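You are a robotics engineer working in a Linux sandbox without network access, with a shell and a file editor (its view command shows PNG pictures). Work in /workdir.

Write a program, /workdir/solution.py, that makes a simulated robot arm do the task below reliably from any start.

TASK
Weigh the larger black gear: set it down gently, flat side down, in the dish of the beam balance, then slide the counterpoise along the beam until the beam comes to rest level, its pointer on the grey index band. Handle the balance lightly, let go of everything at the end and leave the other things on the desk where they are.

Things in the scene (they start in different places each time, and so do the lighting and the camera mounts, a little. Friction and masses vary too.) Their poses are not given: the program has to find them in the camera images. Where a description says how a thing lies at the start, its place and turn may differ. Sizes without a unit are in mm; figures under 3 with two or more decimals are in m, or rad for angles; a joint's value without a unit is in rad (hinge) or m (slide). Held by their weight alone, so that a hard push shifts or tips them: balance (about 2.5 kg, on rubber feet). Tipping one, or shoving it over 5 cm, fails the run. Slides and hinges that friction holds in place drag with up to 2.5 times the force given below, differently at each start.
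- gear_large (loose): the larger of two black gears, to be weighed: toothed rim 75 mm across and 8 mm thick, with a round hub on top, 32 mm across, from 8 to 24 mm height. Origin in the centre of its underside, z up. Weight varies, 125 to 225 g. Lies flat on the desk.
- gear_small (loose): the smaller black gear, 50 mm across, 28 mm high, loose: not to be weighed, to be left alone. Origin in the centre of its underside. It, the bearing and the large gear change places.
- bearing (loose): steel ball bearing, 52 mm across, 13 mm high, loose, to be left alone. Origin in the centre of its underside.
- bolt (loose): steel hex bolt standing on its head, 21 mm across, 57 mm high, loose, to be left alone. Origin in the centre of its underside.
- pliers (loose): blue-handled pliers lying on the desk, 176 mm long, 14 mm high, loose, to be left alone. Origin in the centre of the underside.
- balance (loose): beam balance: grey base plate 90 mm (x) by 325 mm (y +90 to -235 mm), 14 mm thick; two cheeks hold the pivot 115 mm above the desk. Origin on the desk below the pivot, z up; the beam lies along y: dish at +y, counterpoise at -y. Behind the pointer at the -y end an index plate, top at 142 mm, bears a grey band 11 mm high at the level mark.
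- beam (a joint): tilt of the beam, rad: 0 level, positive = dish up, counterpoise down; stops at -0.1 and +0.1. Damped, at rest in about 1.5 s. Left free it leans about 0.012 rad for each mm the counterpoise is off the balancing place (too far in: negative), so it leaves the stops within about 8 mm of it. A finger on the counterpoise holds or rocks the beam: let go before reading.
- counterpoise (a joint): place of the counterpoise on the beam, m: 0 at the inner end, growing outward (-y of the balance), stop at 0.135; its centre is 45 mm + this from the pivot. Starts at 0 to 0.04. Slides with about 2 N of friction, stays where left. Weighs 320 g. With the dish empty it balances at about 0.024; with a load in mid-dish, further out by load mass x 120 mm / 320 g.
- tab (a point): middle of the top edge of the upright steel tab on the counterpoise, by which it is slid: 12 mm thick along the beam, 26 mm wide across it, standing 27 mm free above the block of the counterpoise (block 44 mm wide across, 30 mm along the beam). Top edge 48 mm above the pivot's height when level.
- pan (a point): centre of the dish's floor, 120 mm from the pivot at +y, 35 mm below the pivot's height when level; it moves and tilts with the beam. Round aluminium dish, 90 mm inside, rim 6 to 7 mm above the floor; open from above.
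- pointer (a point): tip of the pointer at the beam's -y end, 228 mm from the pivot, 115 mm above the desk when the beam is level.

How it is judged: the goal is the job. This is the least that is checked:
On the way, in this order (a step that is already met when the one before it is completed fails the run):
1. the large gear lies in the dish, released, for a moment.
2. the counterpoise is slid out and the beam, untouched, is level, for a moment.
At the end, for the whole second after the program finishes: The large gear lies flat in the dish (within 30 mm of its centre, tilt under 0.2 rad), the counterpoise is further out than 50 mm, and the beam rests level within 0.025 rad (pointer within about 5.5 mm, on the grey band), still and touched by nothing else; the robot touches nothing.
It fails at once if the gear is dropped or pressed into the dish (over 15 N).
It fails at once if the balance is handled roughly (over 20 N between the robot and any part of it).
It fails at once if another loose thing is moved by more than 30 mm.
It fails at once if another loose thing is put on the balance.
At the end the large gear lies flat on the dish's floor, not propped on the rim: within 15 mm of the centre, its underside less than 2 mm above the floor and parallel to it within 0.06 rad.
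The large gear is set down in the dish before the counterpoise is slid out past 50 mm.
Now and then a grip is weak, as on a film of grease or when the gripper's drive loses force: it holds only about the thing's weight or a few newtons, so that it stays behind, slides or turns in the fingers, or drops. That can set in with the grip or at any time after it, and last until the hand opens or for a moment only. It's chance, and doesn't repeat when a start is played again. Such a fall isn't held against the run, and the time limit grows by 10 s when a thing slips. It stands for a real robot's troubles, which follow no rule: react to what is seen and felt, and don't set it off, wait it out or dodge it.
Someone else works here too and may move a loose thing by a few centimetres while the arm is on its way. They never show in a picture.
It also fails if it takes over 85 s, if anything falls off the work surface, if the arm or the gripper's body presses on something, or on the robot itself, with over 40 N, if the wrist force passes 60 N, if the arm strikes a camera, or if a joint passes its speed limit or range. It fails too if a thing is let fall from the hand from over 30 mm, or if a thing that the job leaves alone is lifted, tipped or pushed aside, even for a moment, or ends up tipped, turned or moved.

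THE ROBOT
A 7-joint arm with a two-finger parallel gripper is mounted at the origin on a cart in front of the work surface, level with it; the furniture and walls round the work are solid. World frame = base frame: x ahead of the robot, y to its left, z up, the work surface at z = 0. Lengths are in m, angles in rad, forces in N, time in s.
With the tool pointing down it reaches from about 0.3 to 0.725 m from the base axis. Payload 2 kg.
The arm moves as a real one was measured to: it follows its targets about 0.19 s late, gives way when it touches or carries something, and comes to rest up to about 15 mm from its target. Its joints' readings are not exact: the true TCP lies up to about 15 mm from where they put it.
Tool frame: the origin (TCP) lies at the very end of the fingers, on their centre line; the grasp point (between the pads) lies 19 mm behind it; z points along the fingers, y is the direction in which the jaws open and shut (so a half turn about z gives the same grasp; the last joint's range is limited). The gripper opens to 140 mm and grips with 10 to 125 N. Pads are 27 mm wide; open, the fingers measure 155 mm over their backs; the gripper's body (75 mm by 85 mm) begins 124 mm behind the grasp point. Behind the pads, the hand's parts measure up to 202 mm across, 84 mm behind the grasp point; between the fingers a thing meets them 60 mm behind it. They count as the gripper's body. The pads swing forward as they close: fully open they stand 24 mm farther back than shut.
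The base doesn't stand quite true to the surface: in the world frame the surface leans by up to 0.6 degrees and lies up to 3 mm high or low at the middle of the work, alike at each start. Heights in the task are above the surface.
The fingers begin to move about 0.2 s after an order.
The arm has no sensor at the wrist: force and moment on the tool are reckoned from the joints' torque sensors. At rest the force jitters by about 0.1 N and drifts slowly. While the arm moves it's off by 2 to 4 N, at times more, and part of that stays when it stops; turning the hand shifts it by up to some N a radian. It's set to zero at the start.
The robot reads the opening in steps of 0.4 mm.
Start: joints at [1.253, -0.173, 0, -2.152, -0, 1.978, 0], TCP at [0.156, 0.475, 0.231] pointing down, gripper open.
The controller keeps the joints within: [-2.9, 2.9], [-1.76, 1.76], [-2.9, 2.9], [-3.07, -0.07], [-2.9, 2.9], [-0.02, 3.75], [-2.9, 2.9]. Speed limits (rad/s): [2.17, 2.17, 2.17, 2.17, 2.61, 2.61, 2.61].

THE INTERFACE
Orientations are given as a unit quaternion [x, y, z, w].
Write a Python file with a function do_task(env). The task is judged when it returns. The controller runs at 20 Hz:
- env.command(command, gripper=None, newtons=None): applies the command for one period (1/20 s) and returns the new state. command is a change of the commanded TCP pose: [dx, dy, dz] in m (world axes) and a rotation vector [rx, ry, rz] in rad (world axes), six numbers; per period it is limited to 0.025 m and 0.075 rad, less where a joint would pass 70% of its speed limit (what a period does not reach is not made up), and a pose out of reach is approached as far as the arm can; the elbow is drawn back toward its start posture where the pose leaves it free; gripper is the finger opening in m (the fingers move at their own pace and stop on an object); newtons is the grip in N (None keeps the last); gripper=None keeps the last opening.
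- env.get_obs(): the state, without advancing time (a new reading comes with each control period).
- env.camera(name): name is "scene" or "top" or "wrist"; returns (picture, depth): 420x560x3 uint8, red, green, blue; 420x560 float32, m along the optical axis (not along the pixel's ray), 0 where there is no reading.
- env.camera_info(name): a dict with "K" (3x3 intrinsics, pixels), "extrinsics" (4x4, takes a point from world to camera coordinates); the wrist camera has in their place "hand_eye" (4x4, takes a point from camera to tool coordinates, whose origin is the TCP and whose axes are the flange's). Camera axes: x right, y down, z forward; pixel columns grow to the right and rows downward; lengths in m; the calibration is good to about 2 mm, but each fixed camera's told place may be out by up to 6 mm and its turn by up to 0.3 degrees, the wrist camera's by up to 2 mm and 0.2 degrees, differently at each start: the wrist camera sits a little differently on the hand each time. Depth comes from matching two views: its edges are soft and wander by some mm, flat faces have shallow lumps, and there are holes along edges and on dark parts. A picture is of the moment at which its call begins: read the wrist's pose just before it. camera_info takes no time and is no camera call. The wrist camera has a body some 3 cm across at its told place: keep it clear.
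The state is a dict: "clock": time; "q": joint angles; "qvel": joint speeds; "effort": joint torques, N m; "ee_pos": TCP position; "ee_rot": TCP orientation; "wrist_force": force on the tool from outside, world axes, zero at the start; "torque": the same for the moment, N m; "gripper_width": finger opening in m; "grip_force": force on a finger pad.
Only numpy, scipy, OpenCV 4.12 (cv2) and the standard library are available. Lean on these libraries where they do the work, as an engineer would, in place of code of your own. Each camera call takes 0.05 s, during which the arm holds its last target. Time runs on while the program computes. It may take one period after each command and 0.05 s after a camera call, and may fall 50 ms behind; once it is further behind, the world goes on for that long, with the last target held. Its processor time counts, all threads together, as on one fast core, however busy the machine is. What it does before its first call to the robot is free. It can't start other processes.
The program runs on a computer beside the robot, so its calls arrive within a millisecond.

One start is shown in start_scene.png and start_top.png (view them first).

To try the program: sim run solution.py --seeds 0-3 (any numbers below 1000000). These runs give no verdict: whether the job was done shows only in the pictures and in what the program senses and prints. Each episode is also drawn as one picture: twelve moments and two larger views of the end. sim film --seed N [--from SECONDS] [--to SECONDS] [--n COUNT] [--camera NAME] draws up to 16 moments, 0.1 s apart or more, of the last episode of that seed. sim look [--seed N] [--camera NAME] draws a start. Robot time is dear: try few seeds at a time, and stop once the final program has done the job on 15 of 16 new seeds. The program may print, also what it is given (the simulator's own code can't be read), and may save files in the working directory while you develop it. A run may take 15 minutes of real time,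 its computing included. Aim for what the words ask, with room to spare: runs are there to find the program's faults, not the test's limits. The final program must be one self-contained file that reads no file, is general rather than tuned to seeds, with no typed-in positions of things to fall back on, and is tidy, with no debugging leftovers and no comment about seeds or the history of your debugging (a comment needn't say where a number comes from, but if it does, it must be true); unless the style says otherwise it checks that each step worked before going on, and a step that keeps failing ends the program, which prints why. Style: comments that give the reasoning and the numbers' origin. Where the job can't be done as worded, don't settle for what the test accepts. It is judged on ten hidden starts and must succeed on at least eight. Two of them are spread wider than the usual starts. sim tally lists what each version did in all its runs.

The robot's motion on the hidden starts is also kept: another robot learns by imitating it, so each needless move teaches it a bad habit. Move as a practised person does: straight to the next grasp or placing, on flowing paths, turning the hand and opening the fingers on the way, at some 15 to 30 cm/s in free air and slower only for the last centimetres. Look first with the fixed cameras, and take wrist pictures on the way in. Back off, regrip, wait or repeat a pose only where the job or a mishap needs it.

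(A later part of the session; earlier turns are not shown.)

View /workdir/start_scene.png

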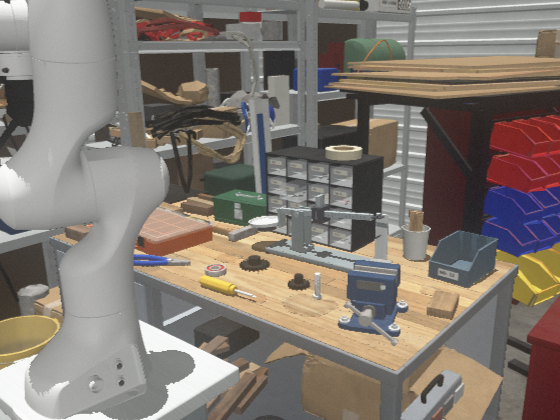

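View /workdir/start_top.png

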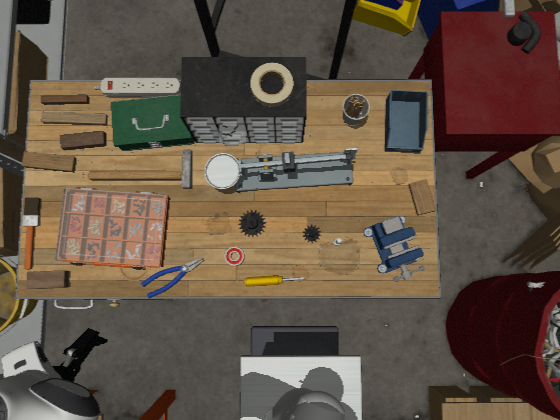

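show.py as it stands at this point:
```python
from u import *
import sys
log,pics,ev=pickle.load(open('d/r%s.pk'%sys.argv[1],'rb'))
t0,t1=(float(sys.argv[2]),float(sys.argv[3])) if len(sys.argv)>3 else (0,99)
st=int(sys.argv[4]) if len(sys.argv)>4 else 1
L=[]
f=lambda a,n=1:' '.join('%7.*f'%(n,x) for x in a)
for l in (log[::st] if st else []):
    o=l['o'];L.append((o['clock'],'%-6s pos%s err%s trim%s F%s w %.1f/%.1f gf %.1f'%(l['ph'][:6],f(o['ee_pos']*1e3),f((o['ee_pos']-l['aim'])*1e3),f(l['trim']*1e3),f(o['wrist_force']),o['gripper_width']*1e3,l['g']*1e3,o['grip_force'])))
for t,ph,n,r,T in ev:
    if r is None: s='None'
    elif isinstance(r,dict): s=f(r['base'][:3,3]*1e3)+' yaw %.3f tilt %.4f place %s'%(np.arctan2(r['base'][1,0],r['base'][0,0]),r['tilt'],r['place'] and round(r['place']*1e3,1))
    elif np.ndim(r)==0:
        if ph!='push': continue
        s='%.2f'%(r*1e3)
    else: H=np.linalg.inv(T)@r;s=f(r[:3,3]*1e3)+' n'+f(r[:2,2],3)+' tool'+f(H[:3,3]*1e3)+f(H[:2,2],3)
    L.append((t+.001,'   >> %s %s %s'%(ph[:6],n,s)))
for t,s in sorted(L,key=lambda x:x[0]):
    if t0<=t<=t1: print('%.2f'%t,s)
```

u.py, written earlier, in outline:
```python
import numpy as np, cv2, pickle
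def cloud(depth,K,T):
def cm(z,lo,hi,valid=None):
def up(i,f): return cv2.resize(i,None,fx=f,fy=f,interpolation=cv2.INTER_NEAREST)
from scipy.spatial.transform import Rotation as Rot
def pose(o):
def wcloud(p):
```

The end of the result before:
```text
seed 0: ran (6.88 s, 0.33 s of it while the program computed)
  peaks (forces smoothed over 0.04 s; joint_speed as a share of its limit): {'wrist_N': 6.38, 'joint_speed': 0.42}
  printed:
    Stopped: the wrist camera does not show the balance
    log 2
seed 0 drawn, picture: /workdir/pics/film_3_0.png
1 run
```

```bash
cd /workdir; python3 show.py 2; cat > pv.py <<'E'
from u import *
import sys
log,pics,ev=pickle.load(open('d/r%s.pk'%sys.argv[1],'rb'))
t0,t1=float(sys.argv[2]),float(sys.argv[3])
W=[p for p in pics if t0<=p['obs']['clock']<=t1]
W=[W[i] for i in np.unique(np.linspace(0,len(W)-1,9).round().astype(int))]
I=[cv2.putText(p['im'][...,::-1].copy(),'%.2f'%p['obs']['clock'],(5,25),0,.8,(0,0,255),2) for p in W]
while len(I)%3: I.append(I[0]*0)
cv2.imwrite('t.png',np.vstack([np.hstack(I[i:i+3]) for i in range(0,len(I),3)]))
E
python3 pv.py 2 4 9
```

View /workdir/t.png

```text
0.00    >> survey spot_gear   448.0    90.0     5.6 n  0.004   0.001 tool -275.4   397.4   225.9  0.004   0.004
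0.00    >> survey spot_balance   616.3    76.4     5.2 yaw -0.282 tilt -0.1000 place None
0.23 pick_g pos  156.4   475.4   232.0 err   -0.5     0.7     0.1 trim    0.0     0.0     0.0 F   -0.1    -0.0    -0.1 w 140.1/58.0 gf 0.0
0.28 pick_g pos  156.4   475.4   232.0 err   -7.5    10.0     1.7 trim    0.0    -0.0    -0.0 F    0.0    -0.2     0.1 w 140.1/58.0 gf 0.0
0.33 pick_g pos  156.6   475.4   232.0 err  -11.5    15.3     2.6 trim    0.0    -0.1    -0.0 F   -0.9     0.1    -0.1 w 140.1/58.0 gf 0.0
0.38 pick_g pos  157.7   474.7   231.8 err  -15.4    21.4     3.5 trim    0.1    -0.1    -0.0 F   -1.2     0.8     0.4 w 140.1/58.0 gf 0.0
0.43 pick_g pos  160.2   472.9   231.2 err  -18.9    27.3     4.2 trim   -0.0    -0.1    -0.0 F   -1.4     1.0    -0.3 w 130.2/58.0 gf 0.0
0.48 pick_g pos  163.9   469.5   230.0 err  -22.0    33.0     4.6 trim   -0.3    -0.1     0.1 F   -1.3     1.2    -1.5 w 117.6/58.0 gf 0.0
0.53 pick_g pos  168.8   464.6   228.6 err  -24.8    38.0     4.9 trim   -0.2    -0.7     0.1 F   -1.3     1.7    -0.9 w 105.2/58.0 gf 0.0
0.58 pick_g pos  174.6   458.0   226.9 err  -26.7    41.8     5.1 trim   -0.1    -1.3     0.1 F   -1.8     2.1    -1.9 w 92.6/58.0 gf 0.0
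0.63 pick_g pos  181.6   449.9   225.2 err  -27.5    43.9     5.2 trim   -0.2    -2.0     0.3 F   -0.5     1.3    -0.9 w 80.3/58.0 gf 0.0
0.68 pick_g pos  189.4   440.3   223.5 err  -27.5    44.5     5.3 trim   -0.3    -2.6     0.5 F   -1.4     1.8    -1.2 w 67.6/58.0 gf 0.0
0.73 pick_g pos  197.7   429.6   221.8 err  -26.9    44.1     5.6 trim   -0.5    -3.2     0.7 F    0.5     2.1    -1.7 w 58.4/58.0 gf 0.0
0.78 pick_g pos  206.3   418.1   220.3 err  -26.1    42.9     6.0 trim   -0.9    -3.8     0.9 F   -0.7     2.3    -0.5 w 58.1/58.0 gf 0.0
0.83 pick_g pos  214.9   406.3   219.0 err  -25.3    41.2     6.6 trim   -1.3    -4.3     1.0 F    0.1     1.1     0.9 w 58.1/58.0 gf 0.0
0.88 pick_g pos  223.3   394.4   217.7 err  -24.7    39.6     7.3 trim   -1.8    -4.6     1.1 F    0.4    -0.2    -0.1 w 58.1/58.0 gf 0.0
0.93 pick_g pos  231.3   382.7   216.4 err  -24.4    38.2     8.0 trim   -2.4    -4.7     1.1 F    1.1    -0.2    -1.2 w 58.1/58.0 gf 0.0
0.98 pick_g pos  238.8   371.3   215.0 err  -24.6    37.0     8.6 trim   -3.1    -4.6     1.0 F    2.1     0.4    -0.7 w 58.1/58.0 gf 0.0
1.03 pick_g pos  246.0   360.1   213.4 err  -25.2    36.0     9.2 trim   -3.7    -4.4     0.9 F    1.9     0.2    -0.1 w 58.1/58.0 gf 0.0
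1.08 pick_g pos  252.9   349.3   211.8 err  -26.1    35.4     9.6 trim   -4.2    -4.0     0.7 F    1.3    -0.7    -0.6 w 58.1/58.0 gf 0.0
1.13 pick_g pos  259.6   338.7   209.9 err  -27.1    35.1     9.9 trim   -4.6    -3.6     0.5 F    1.9     0.0    -1.3 w 58.1/58.0 gf 0.0
1.18 pick_g pos  266.2   328.4   207.9 err  -28.2    35.0    10.0 trim   -4.9    -3.1     0.2 F    2.1    -0.2    -0.5 w 58.1/58.0 gf 0.0
1.23 pick_g pos  272.9   318.3   205.7 err  -29.3    35.0    10.1 trim   -5.1    -2.6    -0.0 F    2.6    -1.7    -1.1 w 58.1/58.0 gf 0.0
1.28 pick_g pos  279.7   308.3   203.4 err  -30.2    35.3    10.0 trim   -5.1    -2.2    -0.2 F    2.0    -1.4     0.6 w 58.1/58.0 gf 0.0
1.33 pick_g pos  286.7   298.4   200.9 err  -31.0    35.6     9.9 trim   -5.0    -1.7    -0.4 F    1.9    -1.3    -0.0 w 58.1/58.0 gf 0.0
1.38 pick_g pos  293.8   288.6   198.5 err  -31.5    35.9     9.8 trim   -4.8    -1.3    -0.6 F    2.8    -0.7    -1.7 w 58.1/58.0 gf 0.0
1.43 pick_g pos  301.2   278.7   195.9 err  -31.9    36.2     9.7 trim   -4.5    -1.0    -0.7 F    2.8    -1.4    -0.4 w 58.1/58.0 gf 0.0
1.48 pick_g pos  308.7   268.9   193.3 err  -32.1    36.6     9.7 trim   -4.2    -0.7    -0.8 F    2.8    -2.4    -1.0 w 58.1/58.0 gf 0.0
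1.53 pick_g pos  316.4   259.0   190.8 err  -32.1    36.9     9.7 trim   -3.9    -0.4    -0.9 F    2.5    -2.3    -0.5 w 58.1/58.0 gf 0.0
1.58 pick_g pos  324.0   249.0   188.4 err  -32.2    37.0    10.0 trim   -3.5    -0.2    -0.9 F    4.0    -2.1    -0.8 w 58.1/58.0 gf 0.0
1.63 pick_g pos  331.5   238.9   186.3 err  -32.4    37.0    10.6 trim   -3.2     0.0    -1.0 F    4.4    -3.3    -0.7 w 58.1/58.0 gf 0.0
1.68 pick_g pos  338.9   228.8   184.3 err  -32.6    37.0    11.5 trim   -2.8     0.2    -1.0 F    3.2    -2.7    -0.9 w 58.1/58.0 gf 0.0
1.68    >> pick_g fit_gear None
1.68    >> pick_g spot_gear None
1.78 pick_g pos  353.6   208.7   180.5 err  -33.1    37.0    13.8 trim   -2.3     0.4    -1.2 F    4.3    -4.7    -0.7 w 58.1/58.0 gf 0.0
1.83 pick_g pos  359.9   199.7   178.5 err  -34.5    38.1    15.2 trim   -1.8     0.6    -1.5 F    3.8    -4.3    -0.7 w 58.1/58.0 gf 0.0
1.88 pick_g pos  366.7   191.1   176.5 err  -35.2    39.4    16.6 trim   -1.2     0.6    -1.9 F    3.4    -3.6    -0.9 w 58.1/58.0 gf 0.0
1.93 pick_g pos  374.4   181.7   173.7 err  -35.0    40.0    17.6 trim   -0.6     0.4    -2.5 F    4.1    -3.8    -0.0 w 58.1/58.0 gf 0.0
1.93    >> pick_g fit_gear None
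1.93    >> pick_g spot_gear None
2.03 pick_g pos  390.0   161.3   166.0 err  -34.2    39.1    18.4 trim    0.1     0.3    -3.0 F    4.7    -4.9    -1.1 w 58.1/58.0 gf 0.0
2.08 pick_g pos  396.2   151.5   161.5 err  -34.8    38.3    18.6 trim    0.7     0.1    -3.4 F    3.1    -5.7    -1.1 w 58.1/58.0 gf 0.0
2.13 pick_g pos  402.7   142.3   157.0 err  -34.1    36.7    18.7 trim    1.3    -0.1    -3.7 F    3.1    -4.5    -1.8 w 58.1/58.0 gf 0.0
2.18 pick_g pos  409.9   132.9   152.2 err  -31.5    33.5    18.7 trim    1.9    -0.4    -4.0 F    3.6    -4.7    -0.5 w 58.1/58.0 gf 0.0
2.18    >> pick_g fit_gear   456.3    86.9     8.5 n -0.009   0.010 tool   58.9    33.9   142.4 -0.026  -0.019
2.28 pick_g pos  424.0   113.9   142.1 err  -27.0    23.6    16.6 trim    2.6    -0.7    -4.0 F    3.4    -5.5    -0.6 w 58.1/58.0 gf 0.0
2.33 pick_g pos  429.6   105.6   137.3 err  -23.6    17.1    15.6 trim    3.2    -1.0    -4.0 F    3.7    -6.5    -1.3 w 58.1/58.0 gf 0.0
2.38 pick_g pos  435.7    99.2   132.8 err  -18.5    11.2    15.0 trim    3.8    -1.1    -4.0 F    3.5    -6.4    -1.6 w 58.1/58.0 gf 0.0
2.43 pick_g pos  441.2    94.0   128.2 err  -13.6     6.3    15.9 trim    4.4    -1.2    -4.1 F    3.7    -6.6    -0.4 w 58.1/58.0 gf 0.0
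2.43    >> pick_g fit_gear   456.6    86.7     7.8 n -0.013   0.007 tool   17.2     3.3   120.4 -0.017  -0.009
2.53 pick_g pos  448.6    87.4   119.0 err   -7.0     0.1    22.4 trim    5.1    -1.2    -4.0 F    3.9    -6.7    -0.4 w 58.1/58.0 gf 0.0
2.58 pick_g pos  450.7    85.7   114.6 err   -5.2    -1.5    28.1 trim    5.7    -1.1    -3.8 F    4.9    -6.2     0.2 w 58.1/58.0 gf 0.0
2.63 pick_g pos  453.6    84.9   109.7 err   -2.5    -2.2    34.8 trim    6.1    -0.8    -3.5 F    4.5    -6.1     0.5 w 58.1/58.0 gf 0.0
2.68 pick_g pos  456.7    84.4   103.8 err    0.5    -2.6    40.0 trim    6.3    -0.4    -3.4 F    4.2    -6.2     0.5 w 58.1/58.0 gf 0.0
2.68    >> pick_g fit_gear   456.4    87.1     7.5 n -0.014   0.007 tool   -2.3    -3.2    96.3 -0.003   0.004
2.78 pick_g pos  460.9    84.6    87.5 err    4.7    -2.5    41.4 trim    6.1    -0.1    -3.5 F    4.4    -5.5    -0.7 w 58.1/58.0 gf 0.0
2.83 pick_g pos  461.2    84.3    78.3 err    5.0    -2.8    38.7 trim    5.5     0.3    -3.9 F    3.9    -6.4     0.3 w 58.1/58.0 gf 0.0
2.88 pick_g pos  461.8    84.7    68.7 err    5.6    -2.4    34.3 trim    4.9     0.6    -4.5 F    4.5    -6.2     0.4 w 58.1/58.0 gf 0.0
2.93 pick_g pos  461.9    85.1    58.8 err    5.7    -2.1    28.3 trim    4.2     0.9    -5.2 F    5.3    -5.4    -0.2 w 58.1/58.0 gf 0.0
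2.93    >> pick_g fit_gear   456.3    88.4     7.3 n -0.012   0.009 tool   -7.2    -2.2    51.4  0.004   0.006
3.03 pick_g pos  460.2    85.2    40.5 err    4.0    -2.6    14.9 trim    3.6     1.1    -5.8 F    4.9    -5.5    -2.0 w 58.1/58.0 gf 0.0
3.08 pick_g pos  459.0    85.0    33.4 err    2.8    -3.0     9.8 trim    3.1     1.4    -6.0 F    5.4    -5.6    -2.0 w 58.1/58.0 gf 0.0
3.13 pick_g pos  458.2    85.0    27.9 err    2.1    -3.1     5.9 trim    2.8     1.6    -6.0 F    4.8    -6.5    -1.9 w 58.1/58.0 gf 0.0
3.18 pick_g pos  457.9    85.3    23.7 err    1.7    -2.9     2.8 trim    2.5     1.9    -5.7 F    4.6    -6.6    -1.4 w 58.1/58.0 gf 0.0
3.23 pick_g pos  457.6    85.7    20.6 err    1.5    -2.6     0.7 trim    2.3     2.2    -5.2 F    4.6    -6.6    -1.0 w 58.1/58.0 gf 0.0
3.28 pick_g pos  457.5    86.1    18.5 err    1.3    -2.2    -0.8 trim    2.1     2.5    -4.7 F    4.2    -6.2    -0.2 w 58.1/58.0 gf 0.0
3.33 pick_g pos  457.3    86.5    17.1 err    1.2    -1.8    -2.2 trim    2.0     2.7    -4.1 F    4.2    -6.1    -0.4 w 58.1/0.0 gf 0.0
3.38 pick_g pos  457.2    86.9    16.4 err    1.1    -1.4    -2.9 trim    1.8     2.9    -3.5 F    4.1    -6.4    -0.3 w 58.1/0.0 gf 0.0
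3.43 pick_g pos  457.1    87.2    16.3 err    0.9    -1.1    -3.0 trim    1.7     3.1    -3.0 F    3.5    -6.4    -0.2 w 58.1/0.0 gf 0.0
3.48 pick_g pos  457.1    87.5    16.3 err    1.0    -0.9    -3.0 trim    1.6     3.2    -2.5 F    3.6    -6.2     0.2 w 58.1/0.0 gf 0.0
3.53 pick_g pos  457.1    87.7    16.2 err    0.9    -0.7    -3.1 trim    1.4     3.3    -2.1 F    3.5    -5.9     0.1 w 48.2/0.0 gf 0.0
3.58 pick_g pos  457.0    87.8    16.2 err    0.9    -0.6    -3.1 trim    1.3     3.4    -1.7 F    3.6    -6.3     0.2 w 35.6/0.0 gf 0.0
3.63 pick_g pos  457.5    88.3    16.7 err    1.4    -0.1    -2.6 trim    1.3     3.4    -1.7 F    5.2    -5.6    -1.5 w 28.2/0.0 gf 39.1
3.68 carry_ pos  457.8    88.3    16.8 err    1.6    -0.1    -3.3 trim    1.3     3.4    -1.7 F    3.6    -6.5    -2.7 w 28.2/0.0 gf 39.1
3.68    >> carry_ fit_gear   456.6    88.4     7.2 n -0.012   0.011 tool   -1.2    -0.0     9.6 -0.008   0.014
3.78 carry_ pos  457.5    88.4    16.6 err    1.3     0.0    -9.9 trim    1.1     3.4    -1.4 F    3.5    -6.7    -2.6 w 28.2/0.0 gf 39.1
3.83 carry_ pos  457.4    88.5    16.6 err    1.2     0.1   -15.3 trim    1.0     3.4    -1.1 F    3.4    -6.7    -2.6 w 28.2/0.0 gf 39.1
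3.88 carry_ pos  457.5    88.6    16.7 err    1.2     0.2   -22.1 trim    0.8     3.4    -0.7 F    3.4    -6.8    -3.1 w 28.2/0.0 gf 39.1
3.93 carry_ pos  457.9    88.9    17.5 err    1.6     0.5   -29.7 trim    0.6     3.4    -0.2 F    2.7    -6.4    -3.9 w 28.2/0.0 gf 39.1
3.93    >> carry_ fit_gear   456.6    88.9     7.7 n -0.013   0.006 tool   -1.4     0.1     9.8 -0.007   0.018
4.03 carry_ pos  459.4    90.2    22.6 err    2.9     1.8   -45.3 trim    0.4     3.3     0.4 F    2.9    -5.3    -3.5 w 28.2/0.0 gf 39.1
4.08 carry_ pos  459.8    91.1    27.0 err    3.3     2.7   -50.5 trim    0.0     3.1     1.0 F    3.6    -5.5    -4.5 w 28.2/0.0 gf 39.1
4.13 carry_ pos  459.1    91.8    33.3 err    2.6     3.3   -52.2 trim   -0.4     2.7     1.6 F    3.9    -6.6    -4.8 w 28.2/0.0 gf 39.1
4.18 carry_ pos  458.5    92.4    42.1 err    1.9     4.0   -49.9 trim   -0.8     2.3     2.3 F    3.3    -5.3    -4.9 w 28.2/0.0 gf 39.1
4.18    >> carry_ fit_gear   457.3    92.7    32.5 n -0.004   0.007 tool   -1.3    -0.1     9.7 -0.005   0.010
4.28 carry_ pos  459.6    94.0    63.8 err    1.1     3.7   -37.8 trim   -1.0     1.8     2.9 F    4.4    -5.7    -3.2 w 28.2/0.0 gf 39.1
4.33 carry_ pos  460.8    94.8    74.2 err   -0.2     1.9   -31.5 trim   -1.4     1.2     3.5 F    3.5    -5.6    -3.2 w 28.2/0.0 gf 39.1
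4.38 carry_ pos  461.4    95.4    83.5 err   -3.4    -1.4   -26.0 trim   -1.9     0.6     4.1 F    2.7    -6.6    -3.4 w 28.2/0.0 gf 39.1
4.43 carry_ pos  461.8    96.1    91.7 err   -8.2    -6.0   -21.0 trim   -2.5    -0.1     4.8 F    3.3    -5.7    -2.9 w 28.2/0.0 gf 39.1
4.43    >> carry_ fit_gear   460.5    96.3    82.1 n -0.009   0.000 tool   -1.3    -0.0     9.6 -0.006   0.016
4.53 carry_ pos  464.0    99.4   104.9 err  -20.0   -16.9   -12.4 trim   -3.0    -0.7     5.4 F    3.4    -6.8    -1.2 w 28.2/0.0 gf 39.1
4.58 carry_ pos  466.0   102.1   109.8 err  -25.6   -22.0    -8.9 trim   -3.3    -1.3     5.6 F    3.5    -7.2    -2.5 w 28.2/0.0 gf 39.1
4.63 carry_ pos  468.4   105.6   114.2 err  -30.9   -26.4    -5.2 trim   -3.3    -1.8     5.6 F    1.6    -7.4    -2.7 w 28.2/0.0 gf 39.1
4.68 carry_ pos  472.0   110.6   118.8 err  -34.9   -29.2    -0.9 trim   -3.0    -2.1     5.5 F    1.7    -7.3    -2.4 w 28.2/0.0 gf 39.1
4.68    >> carry_ fit_gear   470.8   110.3   109.3 n -0.015   0.010 tool   -1.2     0.4     9.6 -0.011   0.017
4.68    >> carry_ spot_balance None
4.85 carry_ pos  491.8   132.6   129.0 err  -30.5   -22.9     9.4 trim   -2.3    -2.1     5.1 F    4.4    -5.4    -1.5 w 28.2/0.0 gf 39.1
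4.90 carry_ pos  496.8   137.6   128.9 err  -45.0   -35.8     9.7 trim   -1.7    -1.7     4.5 F    3.2    -5.6    -2.5 w 28.2/0.0 gf 39.1
4.95 carry_ pos  501.1   142.0   128.1 err  -49.3   -38.3     9.2 trim   -1.1    -1.1     3.8 F    2.0    -6.7    -3.8 w 28.2/0.0 gf 39.1
4.95    >> carry_ fit_gear   499.7   141.6   118.5 n -0.004   0.032 tool   -1.3     0.3     9.6 -0.006   0.014
4.95    >> carry_ spot_balance None
5.10 carry_ pos  522.7   161.3   127.8 err  -45.9   -31.3     9.3 trim   -0.5    -0.4     3.2 F    3.8    -5.4    -1.6 w 28.2/0.0 gf 39.1
5.15 carry_ pos  530.2   167.8   126.6 err  -58.2   -33.5     8.8 trim    0.2     0.2     2.6 F    2.6    -6.2    -2.2 w 28.2/0.0 gf 39.1
5.20 carry_ pos  537.4   173.6   125.3 err  -60.3   -29.7     7.8 trim    0.8     0.8     2.0 F    1.4    -6.9    -2.5 w 28.2/0.0 gf 39.1
5.20    >> carry_ fit_gear   535.9   173.3   115.7 n  0.015   0.055 tool   -1.3    -0.0     9.7 -0.004   0.012
5.20    >> carry_ spot_balance None
5.30 carry_ pos  555.1   184.4   124.0 err  -58.2   -17.9     7.2 trim    1.4     1.4     1.3 F    4.3    -4.6    -2.8 w 28.2/0.0 gf 39.1
5.35 carry_ pos  564.8   188.7   123.2 err  -56.6   -11.3     6.9 trim    2.0     2.1     0.7 F    3.2    -4.1    -2.2 w 28.2/0.0 gf 39.1
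5.40 carry_ pos  574.5   191.6   122.2 err  -55.8    -5.7     7.0 trim    2.7     2.7     0.1 F    3.4    -4.9    -2.8 w 28.2/0.0 gf 39.1
5.45 carry_ pos  584.1   193.4   121.0 err  -53.6    -1.4     7.5 trim    3.3     3.3    -0.5 F    3.2    -5.5    -1.8 w 28.2/0.0 gf 39.1
5.45    >> carry_ fit_gear   582.8   193.1   111.4 n  0.011   0.064 tool   -1.2    -0.1     9.6 -0.008   0.018
5.45    >> carry_ spot_balance None
```

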